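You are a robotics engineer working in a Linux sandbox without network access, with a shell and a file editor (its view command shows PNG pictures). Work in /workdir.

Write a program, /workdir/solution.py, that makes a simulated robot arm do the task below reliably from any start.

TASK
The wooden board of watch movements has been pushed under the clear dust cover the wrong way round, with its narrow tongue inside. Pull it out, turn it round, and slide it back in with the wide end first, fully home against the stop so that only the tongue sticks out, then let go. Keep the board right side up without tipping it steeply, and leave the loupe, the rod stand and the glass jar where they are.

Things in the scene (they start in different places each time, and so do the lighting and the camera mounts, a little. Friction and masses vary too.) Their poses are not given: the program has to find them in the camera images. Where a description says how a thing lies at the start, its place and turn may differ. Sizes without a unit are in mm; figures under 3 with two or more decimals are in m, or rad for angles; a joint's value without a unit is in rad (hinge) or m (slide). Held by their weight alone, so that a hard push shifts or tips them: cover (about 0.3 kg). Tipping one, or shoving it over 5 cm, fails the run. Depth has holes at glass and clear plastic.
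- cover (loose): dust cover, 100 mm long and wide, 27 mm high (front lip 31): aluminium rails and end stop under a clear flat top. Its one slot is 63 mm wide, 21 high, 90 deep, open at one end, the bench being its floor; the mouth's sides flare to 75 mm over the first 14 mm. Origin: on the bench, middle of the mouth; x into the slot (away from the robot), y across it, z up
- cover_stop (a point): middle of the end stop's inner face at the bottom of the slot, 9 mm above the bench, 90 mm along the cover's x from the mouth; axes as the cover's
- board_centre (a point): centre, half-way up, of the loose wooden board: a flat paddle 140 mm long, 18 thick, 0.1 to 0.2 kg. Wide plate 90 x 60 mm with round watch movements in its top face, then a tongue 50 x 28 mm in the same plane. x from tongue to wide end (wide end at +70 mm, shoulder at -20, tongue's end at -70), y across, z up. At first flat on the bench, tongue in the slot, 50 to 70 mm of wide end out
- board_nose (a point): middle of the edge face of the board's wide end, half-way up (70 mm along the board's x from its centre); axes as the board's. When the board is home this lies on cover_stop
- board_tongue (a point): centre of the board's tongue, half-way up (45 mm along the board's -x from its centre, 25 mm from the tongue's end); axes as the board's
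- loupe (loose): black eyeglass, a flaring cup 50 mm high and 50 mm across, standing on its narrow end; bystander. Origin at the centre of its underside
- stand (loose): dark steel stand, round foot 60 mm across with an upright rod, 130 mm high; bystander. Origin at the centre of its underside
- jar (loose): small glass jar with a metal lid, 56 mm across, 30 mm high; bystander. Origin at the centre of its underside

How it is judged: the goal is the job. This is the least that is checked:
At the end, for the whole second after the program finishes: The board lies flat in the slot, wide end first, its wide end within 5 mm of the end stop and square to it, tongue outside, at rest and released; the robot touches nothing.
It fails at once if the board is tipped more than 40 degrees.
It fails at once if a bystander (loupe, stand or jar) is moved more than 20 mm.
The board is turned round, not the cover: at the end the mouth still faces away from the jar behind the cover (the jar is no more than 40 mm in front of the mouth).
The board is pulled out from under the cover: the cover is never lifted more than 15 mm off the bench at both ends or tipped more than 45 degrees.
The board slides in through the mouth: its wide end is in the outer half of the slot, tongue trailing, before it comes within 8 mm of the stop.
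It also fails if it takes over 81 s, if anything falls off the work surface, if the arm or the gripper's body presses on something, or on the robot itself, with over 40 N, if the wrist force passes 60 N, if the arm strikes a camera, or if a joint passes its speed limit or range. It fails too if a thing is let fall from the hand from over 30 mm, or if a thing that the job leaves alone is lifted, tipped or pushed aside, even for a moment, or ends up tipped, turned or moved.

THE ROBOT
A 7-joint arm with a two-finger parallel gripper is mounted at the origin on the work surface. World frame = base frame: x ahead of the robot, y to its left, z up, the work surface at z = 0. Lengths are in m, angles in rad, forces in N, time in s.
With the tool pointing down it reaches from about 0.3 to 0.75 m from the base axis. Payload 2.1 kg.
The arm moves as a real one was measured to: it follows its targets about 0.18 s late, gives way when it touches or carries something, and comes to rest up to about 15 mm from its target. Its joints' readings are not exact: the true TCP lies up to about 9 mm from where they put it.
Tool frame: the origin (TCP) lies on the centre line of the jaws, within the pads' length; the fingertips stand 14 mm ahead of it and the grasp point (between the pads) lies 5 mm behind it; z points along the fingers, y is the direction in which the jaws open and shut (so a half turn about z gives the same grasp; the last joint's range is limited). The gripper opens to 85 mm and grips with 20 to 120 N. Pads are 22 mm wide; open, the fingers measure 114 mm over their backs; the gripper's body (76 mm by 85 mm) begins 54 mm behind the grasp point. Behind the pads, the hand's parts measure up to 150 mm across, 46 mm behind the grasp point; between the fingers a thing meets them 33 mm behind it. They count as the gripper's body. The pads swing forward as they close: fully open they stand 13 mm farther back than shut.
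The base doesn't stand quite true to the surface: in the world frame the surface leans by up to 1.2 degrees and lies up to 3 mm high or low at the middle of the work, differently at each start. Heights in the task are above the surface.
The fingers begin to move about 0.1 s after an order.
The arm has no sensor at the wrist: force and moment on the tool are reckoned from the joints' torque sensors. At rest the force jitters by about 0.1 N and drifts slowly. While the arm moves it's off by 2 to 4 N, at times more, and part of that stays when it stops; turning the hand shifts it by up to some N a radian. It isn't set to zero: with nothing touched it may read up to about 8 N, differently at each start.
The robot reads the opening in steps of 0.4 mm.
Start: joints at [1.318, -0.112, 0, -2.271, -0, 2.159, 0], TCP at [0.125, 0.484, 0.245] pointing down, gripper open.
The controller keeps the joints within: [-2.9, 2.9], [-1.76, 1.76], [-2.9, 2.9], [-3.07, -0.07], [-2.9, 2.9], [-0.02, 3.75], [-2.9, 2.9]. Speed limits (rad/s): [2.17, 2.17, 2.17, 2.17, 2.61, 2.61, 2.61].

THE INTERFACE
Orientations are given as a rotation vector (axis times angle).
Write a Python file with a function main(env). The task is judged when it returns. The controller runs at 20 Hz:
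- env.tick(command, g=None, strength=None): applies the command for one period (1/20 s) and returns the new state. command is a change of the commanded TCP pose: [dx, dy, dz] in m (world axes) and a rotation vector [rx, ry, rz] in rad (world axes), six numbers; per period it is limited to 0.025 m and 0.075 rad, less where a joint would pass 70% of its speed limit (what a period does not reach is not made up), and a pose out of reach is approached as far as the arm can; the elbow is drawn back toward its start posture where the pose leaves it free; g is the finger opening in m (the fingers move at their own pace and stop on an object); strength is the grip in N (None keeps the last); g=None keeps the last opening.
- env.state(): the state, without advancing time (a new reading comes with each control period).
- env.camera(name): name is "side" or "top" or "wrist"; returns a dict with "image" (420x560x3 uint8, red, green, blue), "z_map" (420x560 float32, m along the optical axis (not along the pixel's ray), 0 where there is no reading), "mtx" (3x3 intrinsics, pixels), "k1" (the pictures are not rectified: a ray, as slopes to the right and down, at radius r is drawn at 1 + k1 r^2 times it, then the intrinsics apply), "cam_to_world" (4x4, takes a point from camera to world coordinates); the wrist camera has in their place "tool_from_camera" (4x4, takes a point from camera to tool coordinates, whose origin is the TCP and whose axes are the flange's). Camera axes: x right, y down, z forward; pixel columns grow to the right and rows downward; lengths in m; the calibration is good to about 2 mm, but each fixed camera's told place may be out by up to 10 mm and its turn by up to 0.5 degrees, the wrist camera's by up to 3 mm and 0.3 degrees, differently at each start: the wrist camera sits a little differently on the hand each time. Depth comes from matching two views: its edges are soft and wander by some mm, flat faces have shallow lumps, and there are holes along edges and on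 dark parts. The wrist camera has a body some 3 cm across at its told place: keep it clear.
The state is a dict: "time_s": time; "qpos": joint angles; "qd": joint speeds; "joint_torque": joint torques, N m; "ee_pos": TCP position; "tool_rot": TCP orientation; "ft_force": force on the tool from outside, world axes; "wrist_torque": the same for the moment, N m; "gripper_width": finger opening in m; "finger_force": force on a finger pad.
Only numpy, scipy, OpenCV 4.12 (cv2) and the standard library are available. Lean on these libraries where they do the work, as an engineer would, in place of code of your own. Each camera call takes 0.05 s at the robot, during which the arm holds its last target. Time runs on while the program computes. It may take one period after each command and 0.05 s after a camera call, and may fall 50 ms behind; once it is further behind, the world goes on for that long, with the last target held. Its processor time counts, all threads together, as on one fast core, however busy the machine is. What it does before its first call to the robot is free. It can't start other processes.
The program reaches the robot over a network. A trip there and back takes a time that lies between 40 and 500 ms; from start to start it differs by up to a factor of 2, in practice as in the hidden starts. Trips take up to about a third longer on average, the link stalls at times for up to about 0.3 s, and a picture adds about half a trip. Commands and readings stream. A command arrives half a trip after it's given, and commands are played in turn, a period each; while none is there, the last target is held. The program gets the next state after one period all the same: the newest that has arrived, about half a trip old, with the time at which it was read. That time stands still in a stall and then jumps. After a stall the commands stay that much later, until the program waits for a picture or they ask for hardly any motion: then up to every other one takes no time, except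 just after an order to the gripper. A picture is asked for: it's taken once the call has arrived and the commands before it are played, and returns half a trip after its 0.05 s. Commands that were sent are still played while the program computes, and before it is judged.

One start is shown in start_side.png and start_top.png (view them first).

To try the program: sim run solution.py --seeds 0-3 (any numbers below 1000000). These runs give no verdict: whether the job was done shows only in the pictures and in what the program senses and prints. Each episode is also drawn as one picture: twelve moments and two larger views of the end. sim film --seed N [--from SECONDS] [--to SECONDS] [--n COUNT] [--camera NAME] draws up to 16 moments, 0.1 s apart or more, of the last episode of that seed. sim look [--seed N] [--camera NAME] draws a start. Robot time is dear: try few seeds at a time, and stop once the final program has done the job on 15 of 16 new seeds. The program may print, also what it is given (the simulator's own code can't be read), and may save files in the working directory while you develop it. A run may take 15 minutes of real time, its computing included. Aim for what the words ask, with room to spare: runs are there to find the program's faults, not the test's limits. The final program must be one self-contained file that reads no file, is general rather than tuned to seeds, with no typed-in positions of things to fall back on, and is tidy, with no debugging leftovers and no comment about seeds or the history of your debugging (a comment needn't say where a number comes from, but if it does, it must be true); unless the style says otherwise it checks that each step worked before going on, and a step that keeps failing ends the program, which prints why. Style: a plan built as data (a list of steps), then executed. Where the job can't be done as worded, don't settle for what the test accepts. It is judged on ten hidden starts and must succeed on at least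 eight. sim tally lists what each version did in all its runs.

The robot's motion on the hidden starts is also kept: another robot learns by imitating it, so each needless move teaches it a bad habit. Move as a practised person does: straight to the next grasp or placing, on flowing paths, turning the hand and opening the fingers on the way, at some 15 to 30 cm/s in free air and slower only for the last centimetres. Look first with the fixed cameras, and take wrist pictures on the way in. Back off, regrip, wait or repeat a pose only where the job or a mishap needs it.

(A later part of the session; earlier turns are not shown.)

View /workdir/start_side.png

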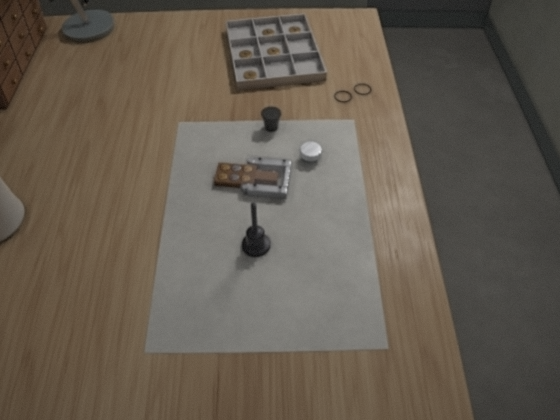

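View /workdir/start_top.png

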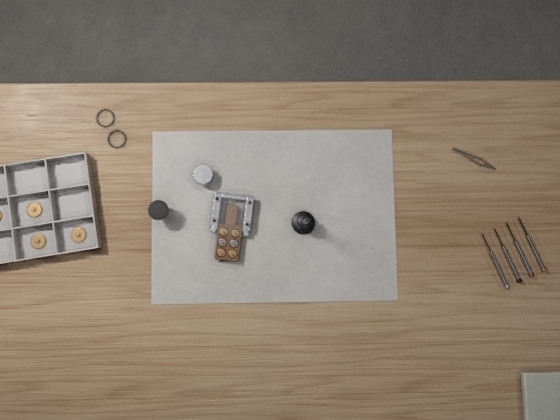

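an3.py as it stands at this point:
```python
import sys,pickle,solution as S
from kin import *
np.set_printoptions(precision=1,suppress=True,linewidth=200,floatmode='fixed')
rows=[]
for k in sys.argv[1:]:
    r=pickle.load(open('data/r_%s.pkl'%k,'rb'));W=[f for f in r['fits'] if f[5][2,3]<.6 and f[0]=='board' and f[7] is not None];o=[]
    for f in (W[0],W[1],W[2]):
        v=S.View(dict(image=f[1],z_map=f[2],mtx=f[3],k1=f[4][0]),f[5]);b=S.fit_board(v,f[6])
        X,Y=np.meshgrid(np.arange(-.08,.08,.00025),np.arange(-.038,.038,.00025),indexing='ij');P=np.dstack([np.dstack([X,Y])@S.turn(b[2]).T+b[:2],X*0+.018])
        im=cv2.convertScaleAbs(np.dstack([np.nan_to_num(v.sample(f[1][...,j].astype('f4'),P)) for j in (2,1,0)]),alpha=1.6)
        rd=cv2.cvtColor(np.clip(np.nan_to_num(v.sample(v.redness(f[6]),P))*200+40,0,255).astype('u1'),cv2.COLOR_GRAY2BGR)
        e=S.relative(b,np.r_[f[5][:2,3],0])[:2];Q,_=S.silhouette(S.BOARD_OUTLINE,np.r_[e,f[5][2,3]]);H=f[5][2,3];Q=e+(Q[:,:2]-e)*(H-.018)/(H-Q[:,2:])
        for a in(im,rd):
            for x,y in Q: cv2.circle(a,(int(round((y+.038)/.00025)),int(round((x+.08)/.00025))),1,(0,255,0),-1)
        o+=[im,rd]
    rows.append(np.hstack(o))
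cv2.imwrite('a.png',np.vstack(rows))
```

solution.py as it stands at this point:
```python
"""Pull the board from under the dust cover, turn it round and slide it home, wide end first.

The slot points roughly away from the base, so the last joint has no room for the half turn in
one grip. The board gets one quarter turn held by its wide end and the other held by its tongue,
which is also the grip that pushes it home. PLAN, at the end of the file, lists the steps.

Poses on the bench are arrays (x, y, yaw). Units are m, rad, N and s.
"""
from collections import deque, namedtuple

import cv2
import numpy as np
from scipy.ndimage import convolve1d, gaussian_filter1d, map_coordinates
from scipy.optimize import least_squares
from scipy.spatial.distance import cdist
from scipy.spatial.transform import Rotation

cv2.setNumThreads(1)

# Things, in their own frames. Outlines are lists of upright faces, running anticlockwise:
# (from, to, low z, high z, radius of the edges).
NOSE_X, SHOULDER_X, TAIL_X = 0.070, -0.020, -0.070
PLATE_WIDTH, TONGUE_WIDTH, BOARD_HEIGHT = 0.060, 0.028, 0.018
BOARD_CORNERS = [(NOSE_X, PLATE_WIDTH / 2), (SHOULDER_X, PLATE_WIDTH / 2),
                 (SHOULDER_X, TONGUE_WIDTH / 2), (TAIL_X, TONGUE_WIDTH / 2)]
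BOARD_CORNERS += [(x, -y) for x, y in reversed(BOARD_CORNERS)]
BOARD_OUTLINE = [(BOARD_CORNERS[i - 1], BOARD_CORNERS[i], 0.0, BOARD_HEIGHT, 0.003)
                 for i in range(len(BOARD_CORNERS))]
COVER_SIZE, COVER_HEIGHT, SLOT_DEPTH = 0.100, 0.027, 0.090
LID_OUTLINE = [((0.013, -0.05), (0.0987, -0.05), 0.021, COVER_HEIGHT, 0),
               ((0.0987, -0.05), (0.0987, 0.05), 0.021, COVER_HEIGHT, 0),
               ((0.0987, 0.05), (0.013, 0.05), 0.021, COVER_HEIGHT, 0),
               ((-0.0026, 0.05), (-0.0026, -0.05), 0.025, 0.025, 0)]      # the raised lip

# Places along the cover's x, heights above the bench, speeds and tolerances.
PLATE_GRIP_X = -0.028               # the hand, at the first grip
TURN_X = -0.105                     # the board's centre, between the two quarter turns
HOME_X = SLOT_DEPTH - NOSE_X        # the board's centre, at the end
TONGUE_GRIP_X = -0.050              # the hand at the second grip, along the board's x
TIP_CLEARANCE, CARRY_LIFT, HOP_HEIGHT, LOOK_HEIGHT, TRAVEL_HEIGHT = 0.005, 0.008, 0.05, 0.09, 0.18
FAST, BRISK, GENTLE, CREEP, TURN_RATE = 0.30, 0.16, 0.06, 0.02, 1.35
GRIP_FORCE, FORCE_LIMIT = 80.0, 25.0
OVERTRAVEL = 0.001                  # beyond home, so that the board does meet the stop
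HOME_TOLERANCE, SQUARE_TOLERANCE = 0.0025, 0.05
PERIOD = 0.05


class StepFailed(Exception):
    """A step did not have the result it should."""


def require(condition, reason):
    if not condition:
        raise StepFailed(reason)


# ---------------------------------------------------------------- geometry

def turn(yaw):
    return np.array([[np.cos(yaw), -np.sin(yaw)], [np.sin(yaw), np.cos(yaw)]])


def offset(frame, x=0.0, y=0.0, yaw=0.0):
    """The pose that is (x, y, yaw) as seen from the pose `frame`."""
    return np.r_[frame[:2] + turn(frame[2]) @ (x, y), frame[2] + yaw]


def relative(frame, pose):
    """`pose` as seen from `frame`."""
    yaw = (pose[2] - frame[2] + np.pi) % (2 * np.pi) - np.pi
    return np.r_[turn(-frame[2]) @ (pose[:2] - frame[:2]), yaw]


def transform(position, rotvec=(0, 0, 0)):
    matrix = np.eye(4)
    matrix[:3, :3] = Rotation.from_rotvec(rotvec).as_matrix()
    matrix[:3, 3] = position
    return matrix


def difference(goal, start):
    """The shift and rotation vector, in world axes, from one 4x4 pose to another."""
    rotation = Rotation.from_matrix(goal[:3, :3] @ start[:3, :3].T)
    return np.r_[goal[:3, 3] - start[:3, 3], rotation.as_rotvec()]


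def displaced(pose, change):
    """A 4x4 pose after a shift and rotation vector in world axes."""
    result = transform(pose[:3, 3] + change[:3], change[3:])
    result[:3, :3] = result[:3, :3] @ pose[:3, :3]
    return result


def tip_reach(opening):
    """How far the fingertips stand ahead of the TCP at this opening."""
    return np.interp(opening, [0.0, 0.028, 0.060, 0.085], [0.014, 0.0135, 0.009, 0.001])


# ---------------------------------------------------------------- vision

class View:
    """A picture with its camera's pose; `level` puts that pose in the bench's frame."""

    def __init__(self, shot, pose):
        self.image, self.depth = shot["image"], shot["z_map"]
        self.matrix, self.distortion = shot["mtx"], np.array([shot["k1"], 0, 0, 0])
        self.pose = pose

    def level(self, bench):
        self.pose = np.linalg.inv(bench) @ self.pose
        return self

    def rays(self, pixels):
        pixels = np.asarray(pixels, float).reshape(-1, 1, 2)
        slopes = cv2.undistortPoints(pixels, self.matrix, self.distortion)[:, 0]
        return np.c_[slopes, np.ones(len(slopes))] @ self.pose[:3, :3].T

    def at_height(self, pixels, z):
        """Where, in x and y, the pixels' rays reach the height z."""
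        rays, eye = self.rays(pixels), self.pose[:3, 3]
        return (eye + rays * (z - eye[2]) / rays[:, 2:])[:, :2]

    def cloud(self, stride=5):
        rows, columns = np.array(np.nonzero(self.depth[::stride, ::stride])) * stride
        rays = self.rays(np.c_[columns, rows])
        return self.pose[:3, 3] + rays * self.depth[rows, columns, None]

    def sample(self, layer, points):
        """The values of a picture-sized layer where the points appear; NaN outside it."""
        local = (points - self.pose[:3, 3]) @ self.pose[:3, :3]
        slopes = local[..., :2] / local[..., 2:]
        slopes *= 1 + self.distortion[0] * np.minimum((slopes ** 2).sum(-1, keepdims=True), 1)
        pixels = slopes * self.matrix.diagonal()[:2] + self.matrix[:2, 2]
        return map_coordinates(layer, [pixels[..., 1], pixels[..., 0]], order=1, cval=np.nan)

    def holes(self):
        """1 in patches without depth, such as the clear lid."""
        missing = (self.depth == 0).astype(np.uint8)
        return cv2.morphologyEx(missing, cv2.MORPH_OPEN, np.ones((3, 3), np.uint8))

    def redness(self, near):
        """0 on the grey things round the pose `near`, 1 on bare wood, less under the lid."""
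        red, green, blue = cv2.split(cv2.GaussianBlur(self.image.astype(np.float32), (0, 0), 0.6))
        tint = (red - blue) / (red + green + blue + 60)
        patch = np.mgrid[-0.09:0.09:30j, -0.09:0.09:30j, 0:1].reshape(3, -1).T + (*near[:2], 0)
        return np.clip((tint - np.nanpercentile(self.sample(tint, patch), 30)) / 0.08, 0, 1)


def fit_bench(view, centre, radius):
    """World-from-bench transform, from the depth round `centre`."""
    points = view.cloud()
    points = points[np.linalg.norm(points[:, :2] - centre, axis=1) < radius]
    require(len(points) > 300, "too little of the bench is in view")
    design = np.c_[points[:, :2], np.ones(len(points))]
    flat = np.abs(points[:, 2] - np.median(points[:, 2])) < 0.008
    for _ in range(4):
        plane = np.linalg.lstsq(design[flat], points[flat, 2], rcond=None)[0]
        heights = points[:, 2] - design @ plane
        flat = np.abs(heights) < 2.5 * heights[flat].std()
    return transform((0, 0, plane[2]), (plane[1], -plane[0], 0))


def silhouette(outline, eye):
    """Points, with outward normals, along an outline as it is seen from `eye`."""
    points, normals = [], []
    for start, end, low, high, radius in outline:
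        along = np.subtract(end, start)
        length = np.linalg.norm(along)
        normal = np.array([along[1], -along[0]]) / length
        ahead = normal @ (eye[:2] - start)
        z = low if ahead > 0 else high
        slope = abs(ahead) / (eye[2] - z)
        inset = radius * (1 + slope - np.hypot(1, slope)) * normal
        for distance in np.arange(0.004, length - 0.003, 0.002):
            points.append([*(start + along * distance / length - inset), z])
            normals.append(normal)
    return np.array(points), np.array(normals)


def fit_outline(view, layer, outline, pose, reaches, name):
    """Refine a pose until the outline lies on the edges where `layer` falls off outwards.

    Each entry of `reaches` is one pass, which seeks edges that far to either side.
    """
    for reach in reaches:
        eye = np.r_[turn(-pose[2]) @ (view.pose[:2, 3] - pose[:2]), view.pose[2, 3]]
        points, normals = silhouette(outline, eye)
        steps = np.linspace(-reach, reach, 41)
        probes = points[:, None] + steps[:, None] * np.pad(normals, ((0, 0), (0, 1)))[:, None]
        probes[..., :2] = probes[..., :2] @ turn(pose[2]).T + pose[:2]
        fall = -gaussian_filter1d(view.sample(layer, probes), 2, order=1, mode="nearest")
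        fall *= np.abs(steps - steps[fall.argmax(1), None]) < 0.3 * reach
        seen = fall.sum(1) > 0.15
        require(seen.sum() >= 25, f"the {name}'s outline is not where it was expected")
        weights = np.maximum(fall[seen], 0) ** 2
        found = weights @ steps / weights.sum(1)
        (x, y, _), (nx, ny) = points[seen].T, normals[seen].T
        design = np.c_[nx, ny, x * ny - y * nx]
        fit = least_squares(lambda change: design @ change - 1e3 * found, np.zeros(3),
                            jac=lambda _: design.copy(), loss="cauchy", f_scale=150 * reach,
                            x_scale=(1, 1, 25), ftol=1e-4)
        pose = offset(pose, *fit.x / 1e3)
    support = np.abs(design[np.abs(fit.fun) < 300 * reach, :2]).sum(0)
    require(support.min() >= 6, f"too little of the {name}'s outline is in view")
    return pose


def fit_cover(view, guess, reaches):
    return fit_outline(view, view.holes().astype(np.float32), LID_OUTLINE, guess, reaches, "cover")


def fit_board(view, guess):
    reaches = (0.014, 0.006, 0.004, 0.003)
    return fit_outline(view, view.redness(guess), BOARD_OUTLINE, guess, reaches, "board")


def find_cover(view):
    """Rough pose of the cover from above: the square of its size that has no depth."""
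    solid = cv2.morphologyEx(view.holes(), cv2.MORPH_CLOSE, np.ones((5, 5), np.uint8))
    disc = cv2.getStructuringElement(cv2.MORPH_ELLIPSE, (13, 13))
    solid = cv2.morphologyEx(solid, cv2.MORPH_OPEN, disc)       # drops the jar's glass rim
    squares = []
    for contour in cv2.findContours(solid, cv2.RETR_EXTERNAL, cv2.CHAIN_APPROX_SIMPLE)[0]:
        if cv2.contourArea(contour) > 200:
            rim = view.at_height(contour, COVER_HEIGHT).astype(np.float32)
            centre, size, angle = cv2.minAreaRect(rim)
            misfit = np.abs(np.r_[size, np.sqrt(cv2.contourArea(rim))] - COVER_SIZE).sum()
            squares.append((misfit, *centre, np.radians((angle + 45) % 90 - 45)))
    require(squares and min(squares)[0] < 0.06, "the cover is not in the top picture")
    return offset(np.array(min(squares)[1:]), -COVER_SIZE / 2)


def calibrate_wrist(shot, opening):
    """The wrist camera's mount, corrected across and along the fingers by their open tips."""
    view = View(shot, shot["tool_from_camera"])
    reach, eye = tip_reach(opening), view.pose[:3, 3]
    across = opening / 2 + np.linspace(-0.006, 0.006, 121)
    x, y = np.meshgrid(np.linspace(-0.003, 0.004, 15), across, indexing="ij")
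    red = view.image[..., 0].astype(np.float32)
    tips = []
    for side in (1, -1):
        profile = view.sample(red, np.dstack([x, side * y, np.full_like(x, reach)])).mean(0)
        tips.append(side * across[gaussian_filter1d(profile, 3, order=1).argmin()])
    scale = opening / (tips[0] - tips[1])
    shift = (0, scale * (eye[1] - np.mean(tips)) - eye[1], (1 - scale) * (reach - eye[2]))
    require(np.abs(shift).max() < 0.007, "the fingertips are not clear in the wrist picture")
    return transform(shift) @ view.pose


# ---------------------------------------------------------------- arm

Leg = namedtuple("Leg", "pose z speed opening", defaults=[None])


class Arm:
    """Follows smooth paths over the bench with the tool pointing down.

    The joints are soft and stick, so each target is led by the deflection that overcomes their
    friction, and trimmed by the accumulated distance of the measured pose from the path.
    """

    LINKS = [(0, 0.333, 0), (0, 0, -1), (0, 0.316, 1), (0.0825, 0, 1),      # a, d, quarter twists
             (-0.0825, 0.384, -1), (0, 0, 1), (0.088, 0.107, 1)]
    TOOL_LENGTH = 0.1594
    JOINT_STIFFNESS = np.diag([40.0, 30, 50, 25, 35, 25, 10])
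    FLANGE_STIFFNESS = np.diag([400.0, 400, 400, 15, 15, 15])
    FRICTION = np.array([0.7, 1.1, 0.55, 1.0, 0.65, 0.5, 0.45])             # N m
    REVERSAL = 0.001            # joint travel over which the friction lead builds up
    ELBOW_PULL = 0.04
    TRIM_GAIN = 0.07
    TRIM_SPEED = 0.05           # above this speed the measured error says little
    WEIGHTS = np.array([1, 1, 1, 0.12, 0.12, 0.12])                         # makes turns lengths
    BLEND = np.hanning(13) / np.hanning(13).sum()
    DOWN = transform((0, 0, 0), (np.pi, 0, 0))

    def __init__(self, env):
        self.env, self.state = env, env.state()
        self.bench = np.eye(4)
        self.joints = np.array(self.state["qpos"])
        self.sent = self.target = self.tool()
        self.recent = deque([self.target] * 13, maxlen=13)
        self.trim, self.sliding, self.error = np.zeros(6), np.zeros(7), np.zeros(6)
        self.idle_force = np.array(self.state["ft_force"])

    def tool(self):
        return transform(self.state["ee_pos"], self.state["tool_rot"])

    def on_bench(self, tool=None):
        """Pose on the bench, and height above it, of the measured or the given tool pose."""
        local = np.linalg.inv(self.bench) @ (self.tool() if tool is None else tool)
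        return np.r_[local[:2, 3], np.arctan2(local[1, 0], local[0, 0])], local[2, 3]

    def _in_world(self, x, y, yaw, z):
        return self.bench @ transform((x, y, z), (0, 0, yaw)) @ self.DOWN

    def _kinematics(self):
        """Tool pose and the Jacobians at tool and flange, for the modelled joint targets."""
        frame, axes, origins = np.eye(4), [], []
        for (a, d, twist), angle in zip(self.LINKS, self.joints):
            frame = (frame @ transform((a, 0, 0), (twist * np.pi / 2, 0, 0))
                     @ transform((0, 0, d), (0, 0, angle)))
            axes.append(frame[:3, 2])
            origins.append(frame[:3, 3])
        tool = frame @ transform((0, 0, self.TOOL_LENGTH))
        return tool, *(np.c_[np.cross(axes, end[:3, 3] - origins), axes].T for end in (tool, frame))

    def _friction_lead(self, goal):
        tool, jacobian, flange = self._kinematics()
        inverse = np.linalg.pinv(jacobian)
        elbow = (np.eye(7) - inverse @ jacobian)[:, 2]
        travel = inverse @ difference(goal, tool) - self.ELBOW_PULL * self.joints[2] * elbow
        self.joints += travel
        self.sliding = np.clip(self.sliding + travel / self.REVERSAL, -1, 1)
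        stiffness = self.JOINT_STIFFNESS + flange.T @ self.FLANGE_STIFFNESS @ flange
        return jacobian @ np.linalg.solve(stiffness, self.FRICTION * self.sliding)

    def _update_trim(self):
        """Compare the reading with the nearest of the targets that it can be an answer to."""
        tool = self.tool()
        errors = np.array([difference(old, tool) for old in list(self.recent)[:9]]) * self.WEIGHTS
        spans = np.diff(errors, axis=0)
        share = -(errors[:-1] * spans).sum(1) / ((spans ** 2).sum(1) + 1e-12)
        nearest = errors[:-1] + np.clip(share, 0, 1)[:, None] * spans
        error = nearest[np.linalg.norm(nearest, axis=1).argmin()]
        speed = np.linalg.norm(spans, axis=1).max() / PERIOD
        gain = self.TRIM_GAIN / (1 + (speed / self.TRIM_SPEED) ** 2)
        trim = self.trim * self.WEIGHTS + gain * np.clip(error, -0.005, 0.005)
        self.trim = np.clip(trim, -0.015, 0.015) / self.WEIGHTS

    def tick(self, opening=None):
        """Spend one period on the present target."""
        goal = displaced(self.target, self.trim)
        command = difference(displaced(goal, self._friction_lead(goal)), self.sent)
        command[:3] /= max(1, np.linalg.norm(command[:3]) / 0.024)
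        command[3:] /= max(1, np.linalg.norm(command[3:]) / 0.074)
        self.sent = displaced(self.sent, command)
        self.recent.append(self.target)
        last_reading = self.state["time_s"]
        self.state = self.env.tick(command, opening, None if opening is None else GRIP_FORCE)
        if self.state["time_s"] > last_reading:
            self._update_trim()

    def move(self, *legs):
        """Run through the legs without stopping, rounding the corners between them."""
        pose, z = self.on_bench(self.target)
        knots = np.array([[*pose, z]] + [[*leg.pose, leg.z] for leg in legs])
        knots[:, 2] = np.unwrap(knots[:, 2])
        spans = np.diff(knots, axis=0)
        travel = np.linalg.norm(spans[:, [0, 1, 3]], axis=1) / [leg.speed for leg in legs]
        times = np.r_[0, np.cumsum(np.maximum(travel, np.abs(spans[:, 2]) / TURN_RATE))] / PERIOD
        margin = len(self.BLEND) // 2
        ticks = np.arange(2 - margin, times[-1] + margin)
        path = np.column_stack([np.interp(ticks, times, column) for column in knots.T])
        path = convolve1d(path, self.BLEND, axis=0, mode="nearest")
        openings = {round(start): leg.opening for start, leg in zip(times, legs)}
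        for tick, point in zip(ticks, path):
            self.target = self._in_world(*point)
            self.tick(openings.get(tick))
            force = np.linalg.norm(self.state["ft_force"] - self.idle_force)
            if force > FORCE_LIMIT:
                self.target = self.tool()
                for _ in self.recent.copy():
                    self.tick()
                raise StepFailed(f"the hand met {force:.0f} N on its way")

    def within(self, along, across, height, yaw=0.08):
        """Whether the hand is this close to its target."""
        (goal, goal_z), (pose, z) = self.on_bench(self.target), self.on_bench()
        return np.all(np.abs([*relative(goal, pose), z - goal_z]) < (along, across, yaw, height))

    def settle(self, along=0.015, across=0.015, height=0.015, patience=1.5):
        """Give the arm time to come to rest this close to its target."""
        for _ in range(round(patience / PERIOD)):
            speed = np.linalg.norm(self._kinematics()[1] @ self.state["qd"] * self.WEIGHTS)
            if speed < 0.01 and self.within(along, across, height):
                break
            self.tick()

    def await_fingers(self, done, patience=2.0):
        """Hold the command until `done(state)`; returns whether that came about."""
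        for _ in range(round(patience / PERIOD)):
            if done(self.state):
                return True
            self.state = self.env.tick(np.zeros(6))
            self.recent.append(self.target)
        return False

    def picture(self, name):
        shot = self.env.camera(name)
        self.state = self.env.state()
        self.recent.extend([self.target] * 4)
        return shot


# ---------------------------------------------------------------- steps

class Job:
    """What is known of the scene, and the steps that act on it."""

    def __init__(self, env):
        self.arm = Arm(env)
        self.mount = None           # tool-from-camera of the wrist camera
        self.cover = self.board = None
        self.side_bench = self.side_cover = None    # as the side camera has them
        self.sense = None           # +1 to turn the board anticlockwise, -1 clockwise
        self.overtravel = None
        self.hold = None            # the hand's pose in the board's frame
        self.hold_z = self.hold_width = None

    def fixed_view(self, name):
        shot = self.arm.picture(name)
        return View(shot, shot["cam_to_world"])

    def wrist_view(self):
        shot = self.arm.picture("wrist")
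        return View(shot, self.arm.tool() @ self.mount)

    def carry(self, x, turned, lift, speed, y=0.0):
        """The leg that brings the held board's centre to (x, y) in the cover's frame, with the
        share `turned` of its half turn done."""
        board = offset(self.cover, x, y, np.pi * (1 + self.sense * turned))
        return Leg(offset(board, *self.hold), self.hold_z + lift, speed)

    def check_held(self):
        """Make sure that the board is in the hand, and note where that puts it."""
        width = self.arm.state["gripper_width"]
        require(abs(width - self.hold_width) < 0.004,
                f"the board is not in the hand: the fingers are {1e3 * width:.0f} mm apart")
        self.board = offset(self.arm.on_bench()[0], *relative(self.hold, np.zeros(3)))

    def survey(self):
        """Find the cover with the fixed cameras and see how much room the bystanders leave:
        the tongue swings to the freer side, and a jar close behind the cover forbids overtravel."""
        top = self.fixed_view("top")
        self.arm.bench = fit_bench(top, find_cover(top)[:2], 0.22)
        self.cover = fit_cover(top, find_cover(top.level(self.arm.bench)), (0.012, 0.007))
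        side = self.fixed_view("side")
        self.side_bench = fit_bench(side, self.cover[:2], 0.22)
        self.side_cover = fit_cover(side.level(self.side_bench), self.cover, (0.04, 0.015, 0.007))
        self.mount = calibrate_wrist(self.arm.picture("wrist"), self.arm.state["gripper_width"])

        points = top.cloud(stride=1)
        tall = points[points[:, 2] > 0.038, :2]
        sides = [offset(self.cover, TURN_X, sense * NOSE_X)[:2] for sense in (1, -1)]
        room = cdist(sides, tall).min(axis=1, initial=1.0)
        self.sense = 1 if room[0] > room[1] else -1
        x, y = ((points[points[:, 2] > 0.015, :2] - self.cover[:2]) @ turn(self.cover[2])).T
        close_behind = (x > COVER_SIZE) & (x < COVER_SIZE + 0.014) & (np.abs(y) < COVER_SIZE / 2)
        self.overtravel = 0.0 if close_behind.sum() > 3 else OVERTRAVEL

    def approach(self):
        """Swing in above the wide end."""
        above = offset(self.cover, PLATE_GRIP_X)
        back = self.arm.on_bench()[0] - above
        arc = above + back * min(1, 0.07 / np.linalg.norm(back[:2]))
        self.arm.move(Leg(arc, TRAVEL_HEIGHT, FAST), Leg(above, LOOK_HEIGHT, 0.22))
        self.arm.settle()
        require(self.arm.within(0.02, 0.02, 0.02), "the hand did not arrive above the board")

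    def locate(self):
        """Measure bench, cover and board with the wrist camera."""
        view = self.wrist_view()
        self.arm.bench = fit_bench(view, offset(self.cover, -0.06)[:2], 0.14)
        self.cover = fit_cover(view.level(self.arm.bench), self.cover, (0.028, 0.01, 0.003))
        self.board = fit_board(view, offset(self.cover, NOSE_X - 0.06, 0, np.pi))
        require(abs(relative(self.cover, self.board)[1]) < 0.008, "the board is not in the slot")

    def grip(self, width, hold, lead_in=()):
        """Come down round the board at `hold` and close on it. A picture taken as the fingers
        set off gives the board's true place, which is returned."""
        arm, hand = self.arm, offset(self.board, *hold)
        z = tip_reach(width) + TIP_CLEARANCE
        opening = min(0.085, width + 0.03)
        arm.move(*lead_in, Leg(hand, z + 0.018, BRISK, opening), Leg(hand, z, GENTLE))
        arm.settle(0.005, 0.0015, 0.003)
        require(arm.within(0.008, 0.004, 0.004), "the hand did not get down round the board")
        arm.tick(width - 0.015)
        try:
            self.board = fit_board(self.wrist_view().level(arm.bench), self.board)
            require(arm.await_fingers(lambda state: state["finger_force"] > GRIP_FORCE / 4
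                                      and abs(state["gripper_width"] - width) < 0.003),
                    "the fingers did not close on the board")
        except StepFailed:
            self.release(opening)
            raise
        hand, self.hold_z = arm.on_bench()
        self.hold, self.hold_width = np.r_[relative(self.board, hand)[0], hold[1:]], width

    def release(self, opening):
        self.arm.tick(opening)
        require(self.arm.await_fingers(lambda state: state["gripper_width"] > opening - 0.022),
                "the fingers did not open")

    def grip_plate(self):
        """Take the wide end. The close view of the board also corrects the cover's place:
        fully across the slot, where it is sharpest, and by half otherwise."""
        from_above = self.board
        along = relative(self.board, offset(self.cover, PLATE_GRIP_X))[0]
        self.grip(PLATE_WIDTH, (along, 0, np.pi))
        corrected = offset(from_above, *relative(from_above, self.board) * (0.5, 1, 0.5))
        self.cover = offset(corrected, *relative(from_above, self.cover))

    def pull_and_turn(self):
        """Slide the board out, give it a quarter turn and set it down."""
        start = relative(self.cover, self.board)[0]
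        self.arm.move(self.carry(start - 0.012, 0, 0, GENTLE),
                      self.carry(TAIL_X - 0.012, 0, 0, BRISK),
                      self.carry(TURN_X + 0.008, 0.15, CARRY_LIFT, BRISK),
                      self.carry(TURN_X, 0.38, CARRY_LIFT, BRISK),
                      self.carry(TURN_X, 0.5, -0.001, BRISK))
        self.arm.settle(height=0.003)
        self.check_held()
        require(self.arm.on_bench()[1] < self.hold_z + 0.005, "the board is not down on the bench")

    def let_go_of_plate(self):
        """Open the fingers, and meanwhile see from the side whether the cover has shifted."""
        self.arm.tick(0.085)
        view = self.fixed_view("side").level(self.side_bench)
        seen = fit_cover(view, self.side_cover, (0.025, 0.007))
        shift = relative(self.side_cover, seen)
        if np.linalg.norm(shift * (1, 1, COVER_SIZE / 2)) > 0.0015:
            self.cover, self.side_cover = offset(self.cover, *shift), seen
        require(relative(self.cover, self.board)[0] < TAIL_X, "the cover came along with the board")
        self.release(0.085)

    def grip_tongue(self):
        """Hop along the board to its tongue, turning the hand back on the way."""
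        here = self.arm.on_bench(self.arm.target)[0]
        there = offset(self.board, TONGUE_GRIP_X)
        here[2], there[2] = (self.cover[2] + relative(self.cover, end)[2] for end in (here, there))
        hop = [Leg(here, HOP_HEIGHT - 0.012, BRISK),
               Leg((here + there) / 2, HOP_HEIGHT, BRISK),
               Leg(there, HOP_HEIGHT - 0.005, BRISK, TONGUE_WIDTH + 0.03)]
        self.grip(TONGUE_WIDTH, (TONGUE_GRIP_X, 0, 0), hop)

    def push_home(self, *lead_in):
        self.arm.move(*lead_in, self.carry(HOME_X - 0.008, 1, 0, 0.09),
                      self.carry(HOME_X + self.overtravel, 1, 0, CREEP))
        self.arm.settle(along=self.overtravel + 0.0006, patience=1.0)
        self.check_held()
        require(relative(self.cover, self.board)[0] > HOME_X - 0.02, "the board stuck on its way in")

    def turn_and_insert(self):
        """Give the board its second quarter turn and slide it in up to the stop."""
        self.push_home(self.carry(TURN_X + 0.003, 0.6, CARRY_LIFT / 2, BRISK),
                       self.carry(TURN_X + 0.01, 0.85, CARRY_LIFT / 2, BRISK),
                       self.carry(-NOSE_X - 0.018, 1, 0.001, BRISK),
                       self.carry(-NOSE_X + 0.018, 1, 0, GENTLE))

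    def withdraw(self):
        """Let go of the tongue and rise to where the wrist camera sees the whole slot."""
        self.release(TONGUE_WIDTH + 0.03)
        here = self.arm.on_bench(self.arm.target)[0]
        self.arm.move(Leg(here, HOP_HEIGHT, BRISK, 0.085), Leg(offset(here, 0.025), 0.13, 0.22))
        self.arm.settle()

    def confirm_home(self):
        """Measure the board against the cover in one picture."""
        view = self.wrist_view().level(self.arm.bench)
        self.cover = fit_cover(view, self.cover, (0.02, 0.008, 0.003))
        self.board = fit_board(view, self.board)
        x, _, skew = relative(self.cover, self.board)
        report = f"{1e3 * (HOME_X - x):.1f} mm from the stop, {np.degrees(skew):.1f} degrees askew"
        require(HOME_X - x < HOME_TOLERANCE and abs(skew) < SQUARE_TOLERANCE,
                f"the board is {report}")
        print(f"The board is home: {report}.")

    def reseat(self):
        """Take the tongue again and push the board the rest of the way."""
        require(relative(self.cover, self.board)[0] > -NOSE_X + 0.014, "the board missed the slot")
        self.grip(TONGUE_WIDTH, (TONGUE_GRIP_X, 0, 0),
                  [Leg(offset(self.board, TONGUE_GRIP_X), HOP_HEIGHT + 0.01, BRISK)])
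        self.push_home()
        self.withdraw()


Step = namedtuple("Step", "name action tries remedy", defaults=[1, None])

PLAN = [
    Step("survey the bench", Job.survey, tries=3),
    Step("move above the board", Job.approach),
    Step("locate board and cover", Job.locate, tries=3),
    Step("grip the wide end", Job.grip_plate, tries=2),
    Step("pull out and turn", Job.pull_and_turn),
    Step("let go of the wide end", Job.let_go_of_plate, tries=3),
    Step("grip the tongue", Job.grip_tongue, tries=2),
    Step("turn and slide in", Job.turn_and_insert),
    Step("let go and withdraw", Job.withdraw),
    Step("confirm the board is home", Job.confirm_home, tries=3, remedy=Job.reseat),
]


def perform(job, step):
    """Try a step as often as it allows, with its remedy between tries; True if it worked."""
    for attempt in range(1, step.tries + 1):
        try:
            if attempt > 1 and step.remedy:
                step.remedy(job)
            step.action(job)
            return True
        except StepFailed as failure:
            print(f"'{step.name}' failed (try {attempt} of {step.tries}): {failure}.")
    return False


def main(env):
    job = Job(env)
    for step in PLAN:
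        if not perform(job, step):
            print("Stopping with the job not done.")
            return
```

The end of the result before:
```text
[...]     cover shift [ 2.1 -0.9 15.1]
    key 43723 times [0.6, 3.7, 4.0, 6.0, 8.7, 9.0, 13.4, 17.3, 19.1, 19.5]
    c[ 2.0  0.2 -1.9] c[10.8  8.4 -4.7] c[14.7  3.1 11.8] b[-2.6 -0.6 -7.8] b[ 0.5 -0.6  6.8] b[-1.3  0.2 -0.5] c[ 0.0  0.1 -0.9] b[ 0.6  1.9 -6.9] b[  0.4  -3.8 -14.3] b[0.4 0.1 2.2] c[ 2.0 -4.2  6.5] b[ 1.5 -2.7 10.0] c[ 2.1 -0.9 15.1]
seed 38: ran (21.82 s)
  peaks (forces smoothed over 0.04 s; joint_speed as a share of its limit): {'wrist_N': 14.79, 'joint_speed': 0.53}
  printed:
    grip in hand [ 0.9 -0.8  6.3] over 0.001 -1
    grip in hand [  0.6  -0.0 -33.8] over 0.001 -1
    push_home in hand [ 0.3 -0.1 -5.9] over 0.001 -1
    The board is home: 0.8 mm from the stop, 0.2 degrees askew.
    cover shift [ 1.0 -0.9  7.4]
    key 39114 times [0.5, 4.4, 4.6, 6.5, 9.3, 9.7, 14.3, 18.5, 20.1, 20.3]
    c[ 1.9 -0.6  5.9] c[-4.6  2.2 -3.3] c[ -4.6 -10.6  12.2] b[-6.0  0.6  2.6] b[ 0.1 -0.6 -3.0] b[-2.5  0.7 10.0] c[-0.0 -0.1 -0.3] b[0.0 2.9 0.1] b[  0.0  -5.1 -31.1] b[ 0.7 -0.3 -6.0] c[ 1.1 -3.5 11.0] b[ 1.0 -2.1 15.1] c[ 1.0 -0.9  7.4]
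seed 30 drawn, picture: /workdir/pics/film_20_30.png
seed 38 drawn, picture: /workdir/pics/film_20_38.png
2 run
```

```bash
cd /workdir; python3 - <<'E'
import pickle,numpy as np,solution as S
for k in (82963,89793,24969,39114,56226,2950,43723):
    f=pickle.load(open(f'data/r_{k}.pkl','rb'))['fits'][0];v=S.View(dict(image=f[1],z_map=f[2],mtx=f[3],k1=f[4][0]),f[5]);c=S.fit_cover(v,f[7],(.007,));P=v.cloud(1)
    x,y=((P[P[:,2]>.015,:2]-c[:2])@S.turn(c[2])).T;m=(x>.1)&(x<.21)&(abs(y)<.05);print(k,np.sort(x[m])[:6].round(4),(x[m]<.114).sum(),(x[m]<.118).sum(),x[m].mean().round(4))
E
sed -i 's/for f in (W\[0\],W\[1\],W\[2\])/for f in [W[2 if len(W)==4 else 3]]/; s/np.vstack(rows)/np.hstack(rows)/' an3.py; python3 an3.py 24969 43723 1073
```

View /workdir/a.png

```text
82963 [0.1062 0.1065 0.1069 0.1108 0.1109 0.1115] 14 34 0.1361
89793 [0.1044 0.1055 0.1059 0.1066 0.1067 0.1069] 47 77 0.1285
24969 [0.1135 0.1135 0.1139 0.114  0.114  0.1142] 4 31 0.1375
39114 [0.1112 0.1115 0.1136 0.1151 0.1154 0.1154] 3 19 0.1385
56226 [0.1025 0.1065 0.1068 0.1077 0.1082 0.1082] 33 58 0.1319
2950 [0.1125 0.1141 0.1142 0.1143 0.1147 0.1148] 1 19 0.1378
43723 [0.1225 0.1228 0.1243 0.1243 0.1246 0.125 ] 0 0 0.1439
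```

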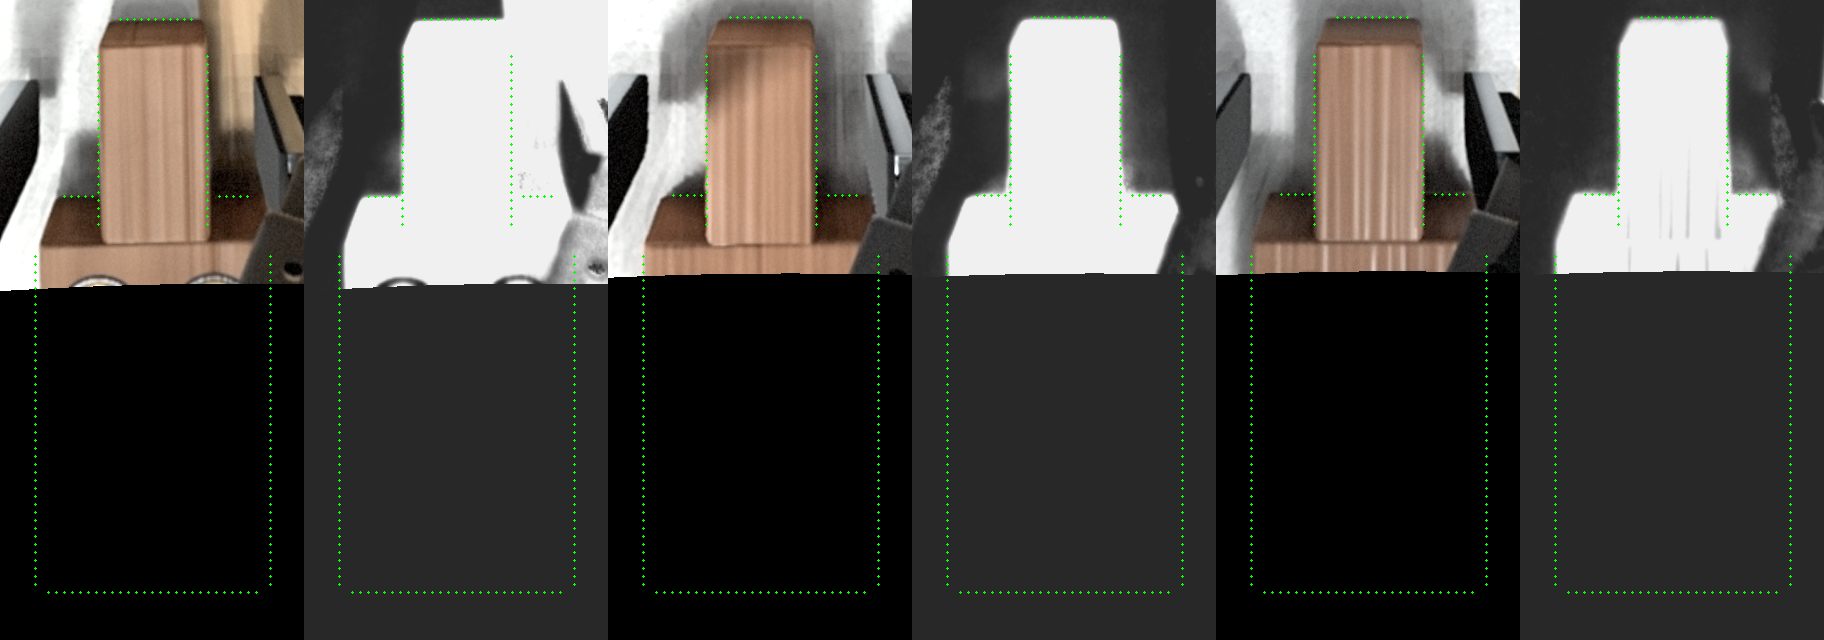

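```bash
cd /workdir; python3 - <<'E'
import pickle,glob,cv2,numpy as np,solution as S
np.set_printoptions(precision=1,suppress=True,floatmode='fixed')
for n in glob.glob('data/r_*.pkl'):
    r=pickle.load(open(n,'rb'));W=[f for f in r['fits'] if f[5][2,3]<.6 and f[0]=='board'];f=W[2 if len(W)==4 else 3]
    v=S.View(dict(image=f[1],z_map=f[2],mtx=f[3],k1=f[4][0]),f[5]);b=S.fit_board(v,f[6])
    red,g,bl=cv2.split(cv2.GaussianBlur(v.image.astype('f4'),(0,0),.6));u=S.fit_outline(v,(red-bl)/(red+g+bl+60)/.12,S.BOARD_OUTLINE,f[6],(.014,.006,.004,.003),'b')
    P=v.cloud(1);x,y=((P[:,:2]-b[:2])@S.turn(b[2])).T;m=(abs(y)<.009)&(abs(x+.07)<.015)&(abs(P[:,2]-.009)<.004)
    print(n,'prior',S.relative(b,f[6])*1e3,'unsat',S.relative(b,u)*1e3,'depth %.1f'%(np.median(x[m])*1e3+70),m.sum())
E
```

```text
data/r_39114.pkl prior [-0.0 -2.9 -0.1] unsat [0.2 0.2 4.4] depth 0.3 509
data/r_95397.pkl prior [-1.2 -1.6 -1.6] unsat [0.3 0.4 6.8] depth 0.4 603
data/r_43723.pkl prior [-0.6 -1.9  6.9] unsat [0.5 0.4 9.2] depth 1.1 471
data/r_24969.pkl prior [ 3.1 -1.0 24.7] unsat [ 0.3  1.3 16.6] depth 0.4 527
data/r_82963.pkl prior [-0.7 -3.4  2.2] unsat [ 0.1 -0.7 -7.9] depth 0.3 559
data/r_89793.pkl prior [-1.2 -3.3 11.2] unsat [0.1 0.0 2.3] depth 0.4 506
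data/r_63178.pkl prior [-2.3 -1.5  5.8] unsat [ 0.3  0.7 11.0] depth 0.3 542
data/r_1073.pkl prior [ 1.0 -3.3  9.3] unsat [0.1 0.2 1.0] depth 0.3 510
data/r_2950.pkl prior [-0.9 -3.3  4.0] unsat [-0.0  0.3  6.3] depth 0.3 585
data/r_32378.pkl prior [ 2.5 -1.5 -9.6] unsat [0.2 0.2 2.7] depth 0.0 503
data/r_56226.pkl prior [  0.6  -2.6 -10.7] unsat [ 0.0  1.1 20.5] depth 0.6 522
```

```bash
cd /workdir; python3 - <<'E'
s=open('solution.py').read()
def rep(a,b):
    global s
    assert s.count(a)==1,a
    s=s.replace(a,b)
rep('''def find_cover(view):''','''def fit_tongue(view, guess):
    """Correct the board's place by the depth of its tongue, which may lie on wood of its colour."""
    points = view.cloud(stride=2)
    x, y = ((points[:, :2] - guess[:2]) @ turn(guess[2])).T
    z = points[:, 2]
    end = (abs(x - TAIL_X) < 0.015) & (abs(y) < 0.008) & (abs(z - BOARD_HEIGHT / 2) < 0.004)
    top = (abs(x - TONGUE_GRIP_X) < 0.012) & (abs(y) < 0.021) & (abs(z - BOARD_HEIGHT) < 0.003)
    require(min(end.sum(), top.sum()) > 30, "the tongue is not between the fingers")
    return offset(guess, np.median(x[end]) - TAIL_X, np.median(y[top]))


def find_cover(view):''')
rep('''def grip(self, width, hold, lead_in=()):
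        """Come down round the board at `hold` and close on it. A picture taken as the fingers
        set off gives the board's true place, which is returned."""''','''def grip(self, width, hold, fit, lead_in=()):
        """Come down round the board at `hold` and close on it. `fit` finds the board's exact
        place in a picture taken as the fingers set off."""''')
rep("fit_board(self.wrist_view().level(arm.bench), self.board)","fit(self.wrist_view().level(arm.bench), self.board)")
rep("(along, 0, np.pi))","(along, 0, np.pi), fit_board)")
rep("(TONGUE_GRIP_X, 0, 0), hop)","(TONGUE_GRIP_X, 0, 0), fit_tongue, hop)")
rep("(TONGUE_GRIP_X, 0, 0),\n","(TONGUE_GRIP_X, 0, 0), fit_tongue,\n")
rep("TIP_CLEARANCE, CARRY_LIFT, HOP_HEIGHT, LOOK_HEIGHT, TRAVEL_HEIGHT = 0.005, 0.008, 0.05, 0.09, 0.18","TIP_CLEARANCE, CARRY_LIFT = 0.005, 0.008\nHOP_HEIGHT, LOOK_HEIGHT, CHECK_HEIGHT, TRAVEL_HEIGHT = 0.05, 0.09, 0.13, 0.18")
rep("Leg(here, HOP_HEIGHT, BRISK, 0.085), Leg(offset(here, 0.025), 0.13, 0.22))","Leg(here, HOP_HEIGHT, BRISK), Leg(offset(here, 0.025), CHECK_HEIGHT, QUICK))")
rep("self.release(TONGUE_WIDTH + 0.03)","self.release(FULL_OPENING)")
rep("LOOK_HEIGHT, 0.22)","LOOK_HEIGHT, QUICK)")
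rep("1, 0, 0.09)","1, 0, SLIDE)")
rep("FAST, BRISK, GENTLE, CREEP, TURN_RATE = 0.30, 0.16, 0.06, 0.02, 1.35","FAST, QUICK, BRISK, SLIDE, GENTLE, CREEP = 0.30, 0.22, 0.16, 0.09, 0.06, 0.02\nTURN_RATE = 1.35")
rep("GRIP_FORCE, FORCE_LIMIT = 80.0, 25.0","FULL_OPENING, GRIP_FORCE, FORCE_LIMIT = 0.085, 80.0, 25.0")
rep("min(0.085,","min(FULL_OPENING,");rep("tick(0.085)","tick(FULL_OPENING)");rep("release(0.085)","release(FULL_OPENING)")
rep("self.trim, self.sliding, self.error = np.zeros(6), np.zeros(7), np.zeros(6)","self.trim, self.sliding = np.zeros(6), np.zeros(7)")
rep("for _ in self.recent.copy():","for _ in range(self.recent.maxlen):")
rep("    def push_home(self, *lead_in):\n",'    def push_home(self, *lead_in):\n        """Slide the held board up to the stop, slowly at the end so that the cover stays put."""\n')
open('solution.py','w').write(s)
E
cat > tail3.py <<'E'

def _short(j):
    o=j.overtravel;c=j.carry;j.carry=lambda x,*a:c(min(x,HOME_X-.006),*a);Job.turn_and_insert(j);del j.carry;print('over',o)
PLAN[7]=PLAN[7]._replace(action=_short)
E
sed -i 's/def carry(self, x, turned, lift, speed, y=0.0)/def carry(self, x, turned, lift, speed)/; s/centre to (x, y) in the cover.s frame, with the/centre to x on the cover'"'"'s axis, with the/; s/offset(self.cover, x, y, np.pi \*/offset(self.cover, x, 0, np.pi */' solution.py
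cat solution.py tail.py tail3.py > dev.py; sim run dev.py --seeds 36; cat solution.py tail.py > dev.py; sim run dev.py --seeds 35,14
```

```text
seed 36: ran (28.01 s)
  peaks (forces smoothed over 0.04 s; joint_speed as a share of its limit): {'wrist_N': 16.47, 'joint_speed': 0.58}
  printed:
    over 0.0
    'confirm the board is home' failed (try 1 of 3): the board is 6.0 mm from the stop, 1.5 degrees askew.
    The board is home: 0.8 mm from the stop, 0.3 degrees askew.
    cover shift [ 0.2 -0.6  6.9]
    key 24969 times [0.8, 4.5, 4.8, 6.9, 9.6, 10.1, 14.4, 17.8, 19.7, 26.4]
    c[ 1.9 -0.2  2.2] c[-2.7  5.7  5.4] c[ 6.9  4.7 12.6] b[-1.2 -0.2 14.2] b[-0.3 -0.6 -4.2] c[-0.0  0.0 -0.6] c[ 0.4 -3.0 -2.2] b[ 0.4 -2.2 20.9] c[ 0.3 -1.4 16.1] b[ 0.8 -1.8 24.8] c[ 0.2 -0.6  6.9]
seed 36 drawn, picture: /workdir/pics/film_21_36.png
1 run
seed 35: ran (21.04 s)
  peaks (forces smoothed over 0.04 s; joint_speed as a share of its limit): {'wrist_N': 13.06, 'joint_speed': 0.52}
  printed:
    The board is home: 0.4 mm from the stop, 1.4 degrees askew.
    cover shift [ 0.1 -0.1  1.9]
    key 89793 times [0.5, 4.1, 4.4, 6.2, 8.8, 9.1, 13.2, 16.9, 19.1, 19.5]
    c[ 2.1 -0.2  6.1] c[-3.0  3.0  0.2] c[ 4.6 -3.9 14.1] b[ 8.6  0.7 16.7] b[ 0.1 -0.4 -3.1] c[ 0.0 -0.1  0.8] c[ 0.3 -2.9  0.6] b[ 0.5 -1.9 26.8] c[ 0.1 -0.1  1.9]
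seed 14: ran (21.91 s)
  peaks (forces smoothed over 0.04 s; joint_speed as a share of its limit): {'wrist_N': 15.37, 'joint_speed': 0.55}
  printed:
    The board is home: -0.5 mm from the stop, 0.9 degrees askew.
    cover shift [1.5 0.4 8.4]
    key 82963 times [0.7, 4.4, 4.7, 6.5, 9.2, 9.6, 13.7, 18.1, 20.0, 20.3]
    c[ 2.0  0.1 -8.0] c[-0.1 -7.9  0.8] c[  3.9 -12.5   8.7] b[-1.0 -0.1 11.1] b[-0.3 -1.0  2.2] c[ 0.0 -0.0  0.4] c[ 1.0 -3.0  6.7] b[ 2.1 -1.5 24.0] c[1.5 0.4 8.4]
seed 14 drawn, picture: /workdir/pics/film_23_14.png
seed 35 drawn, picture: /workdir/pics/film_23_35.png
2 run
```

```bash
cd /workdir; python3 - <<'E'
s=open('solution.py').read()
a=s.index("    def locate");b=s.index("        self.board = fit_board(view, offset(")
s=s[:a]+'''    def locate(self):
        """Measure bench, cover and board with the wrist camera, after turning its mount so that
        it gives the cover the heading that the fixed cameras do."""
        view = self.wrist_view()
        self.arm.bench = fit_bench(view, offset(self.cover, -0.06)[:2], 0.14)
        seen = fit_cover(view.level(self.arm.bench), self.cover, (0.028, 0.01, 0.003))
        twist = np.clip(seen[2] - (self.cover[2] + self.side_cover[2]) / 2, -0.025, 0.025)
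        self.mount = transform((0, 0, 0), (0, 0, twist)) @ self.mount
        view.pose = self.arm.tool() @ self.mount
        self.cover = fit_cover(view.level(self.arm.bench), seen, (0.006, 0.003))
'''+s[b:]
open('solution.py','w').write(s)
E
cat solution.py tail.py > dev.py; sim run dev.py --seeds 35,14,4
```

```text
seed 35: ran (21.39 s, 0.05 s of it while the program computed)
  peaks (forces smoothed over 0.04 s; joint_speed as a share of its limit): {'wrist_N': 14.1, 'joint_speed': 0.52}
  printed:
    The board is home: 0.3 mm from the stop, 0.7 degrees askew.
    cover shift [ 0.1 -0.6  4.2]
    key 89793 times [0.5, 4.4, 4.7, 6.5, 9.1, 9.4, 13.4, 17.2, 19.4, 19.9]
    c[ 2.1 -0.2  6.1] c[-3.0  3.0  0.2] c[ 5.1 -4.6 14.0] c[ -0.1  -0.5 -13.8] b[ 8.6  0.7 17.2] b[ 0.5 -1.2 -4.4] c[ 0.1 -0.8  6.1] c[-0.1 -2.9  2.8] b[ 0.1 -2.1 18.0] c[ 0.1 -0.6  4.2]
seed 14: ran (21.89 s)
  peaks (forces smoothed over 0.04 s; joint_speed as a share of its limit): {'wrist_N': 17.03, 'joint_speed': 0.55}
  printed:
    The board is home: -0.6 mm from the stop, 0.7 degrees askew.
    cover shift [ 1.2 -0.0  4.8]
    key 82963 times [0.7, 4.4, 4.7, 6.5, 9.3, 9.6, 13.7, 18.1, 20.0, 20.3]
    c[ 2.0  0.1 -8.0] c[-0.1 -7.9  0.8] c[  3.9 -12.5   8.7] c[-0.1 -0.3 -8.2] b[-1.0 -0.1 11.0] b[-0.4 -1.1  2.9] c[ 0.0 -0.0  0.2] c[ 0.7 -3.0  1.5] b[ 2.0 -1.5 16.6] c[ 1.2 -0.0  4.8]
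seed 4: ran (22.34 s)
  peaks (forces smoothed over 0.04 s; joint_speed as a share of its limit): {'wrist_N': 14.33, 'joint_speed': 0.52}
  printed:
    The board is home: 0.6 mm from the stop, -0.4 degrees askew.
    cover shift [ 0.4 -0.4  4.9]
    key 32378 times [0.8, 4.8, 5.3, 7.2, 9.9, 10.3, 14.5, 18.2, 20.3, 20.7]
    c[ 2.1 -0.1  4.1] c[ 2.2 -8.0 11.3] c[ 9.8 -5.0 23.6] c[ -0.1  -0.7 -17.9] b[-0.4  0.1  1.4] b[-0.4 -1.4  0.9] c[-0.0 -0.0  0.0] c[ 2.2 -2.8  4.4] b[ 2.1 -2.4 -3.8] c[ 0.4 -0.4  4.9]
seed 4 drawn, picture: /workdir/pics/film_26_4.png
seed 14 drawn, picture: /workdir/pics/film_26_14.png
seed 35 drawn, picture: /workdir/pics/film_26_35.png
3 run
```

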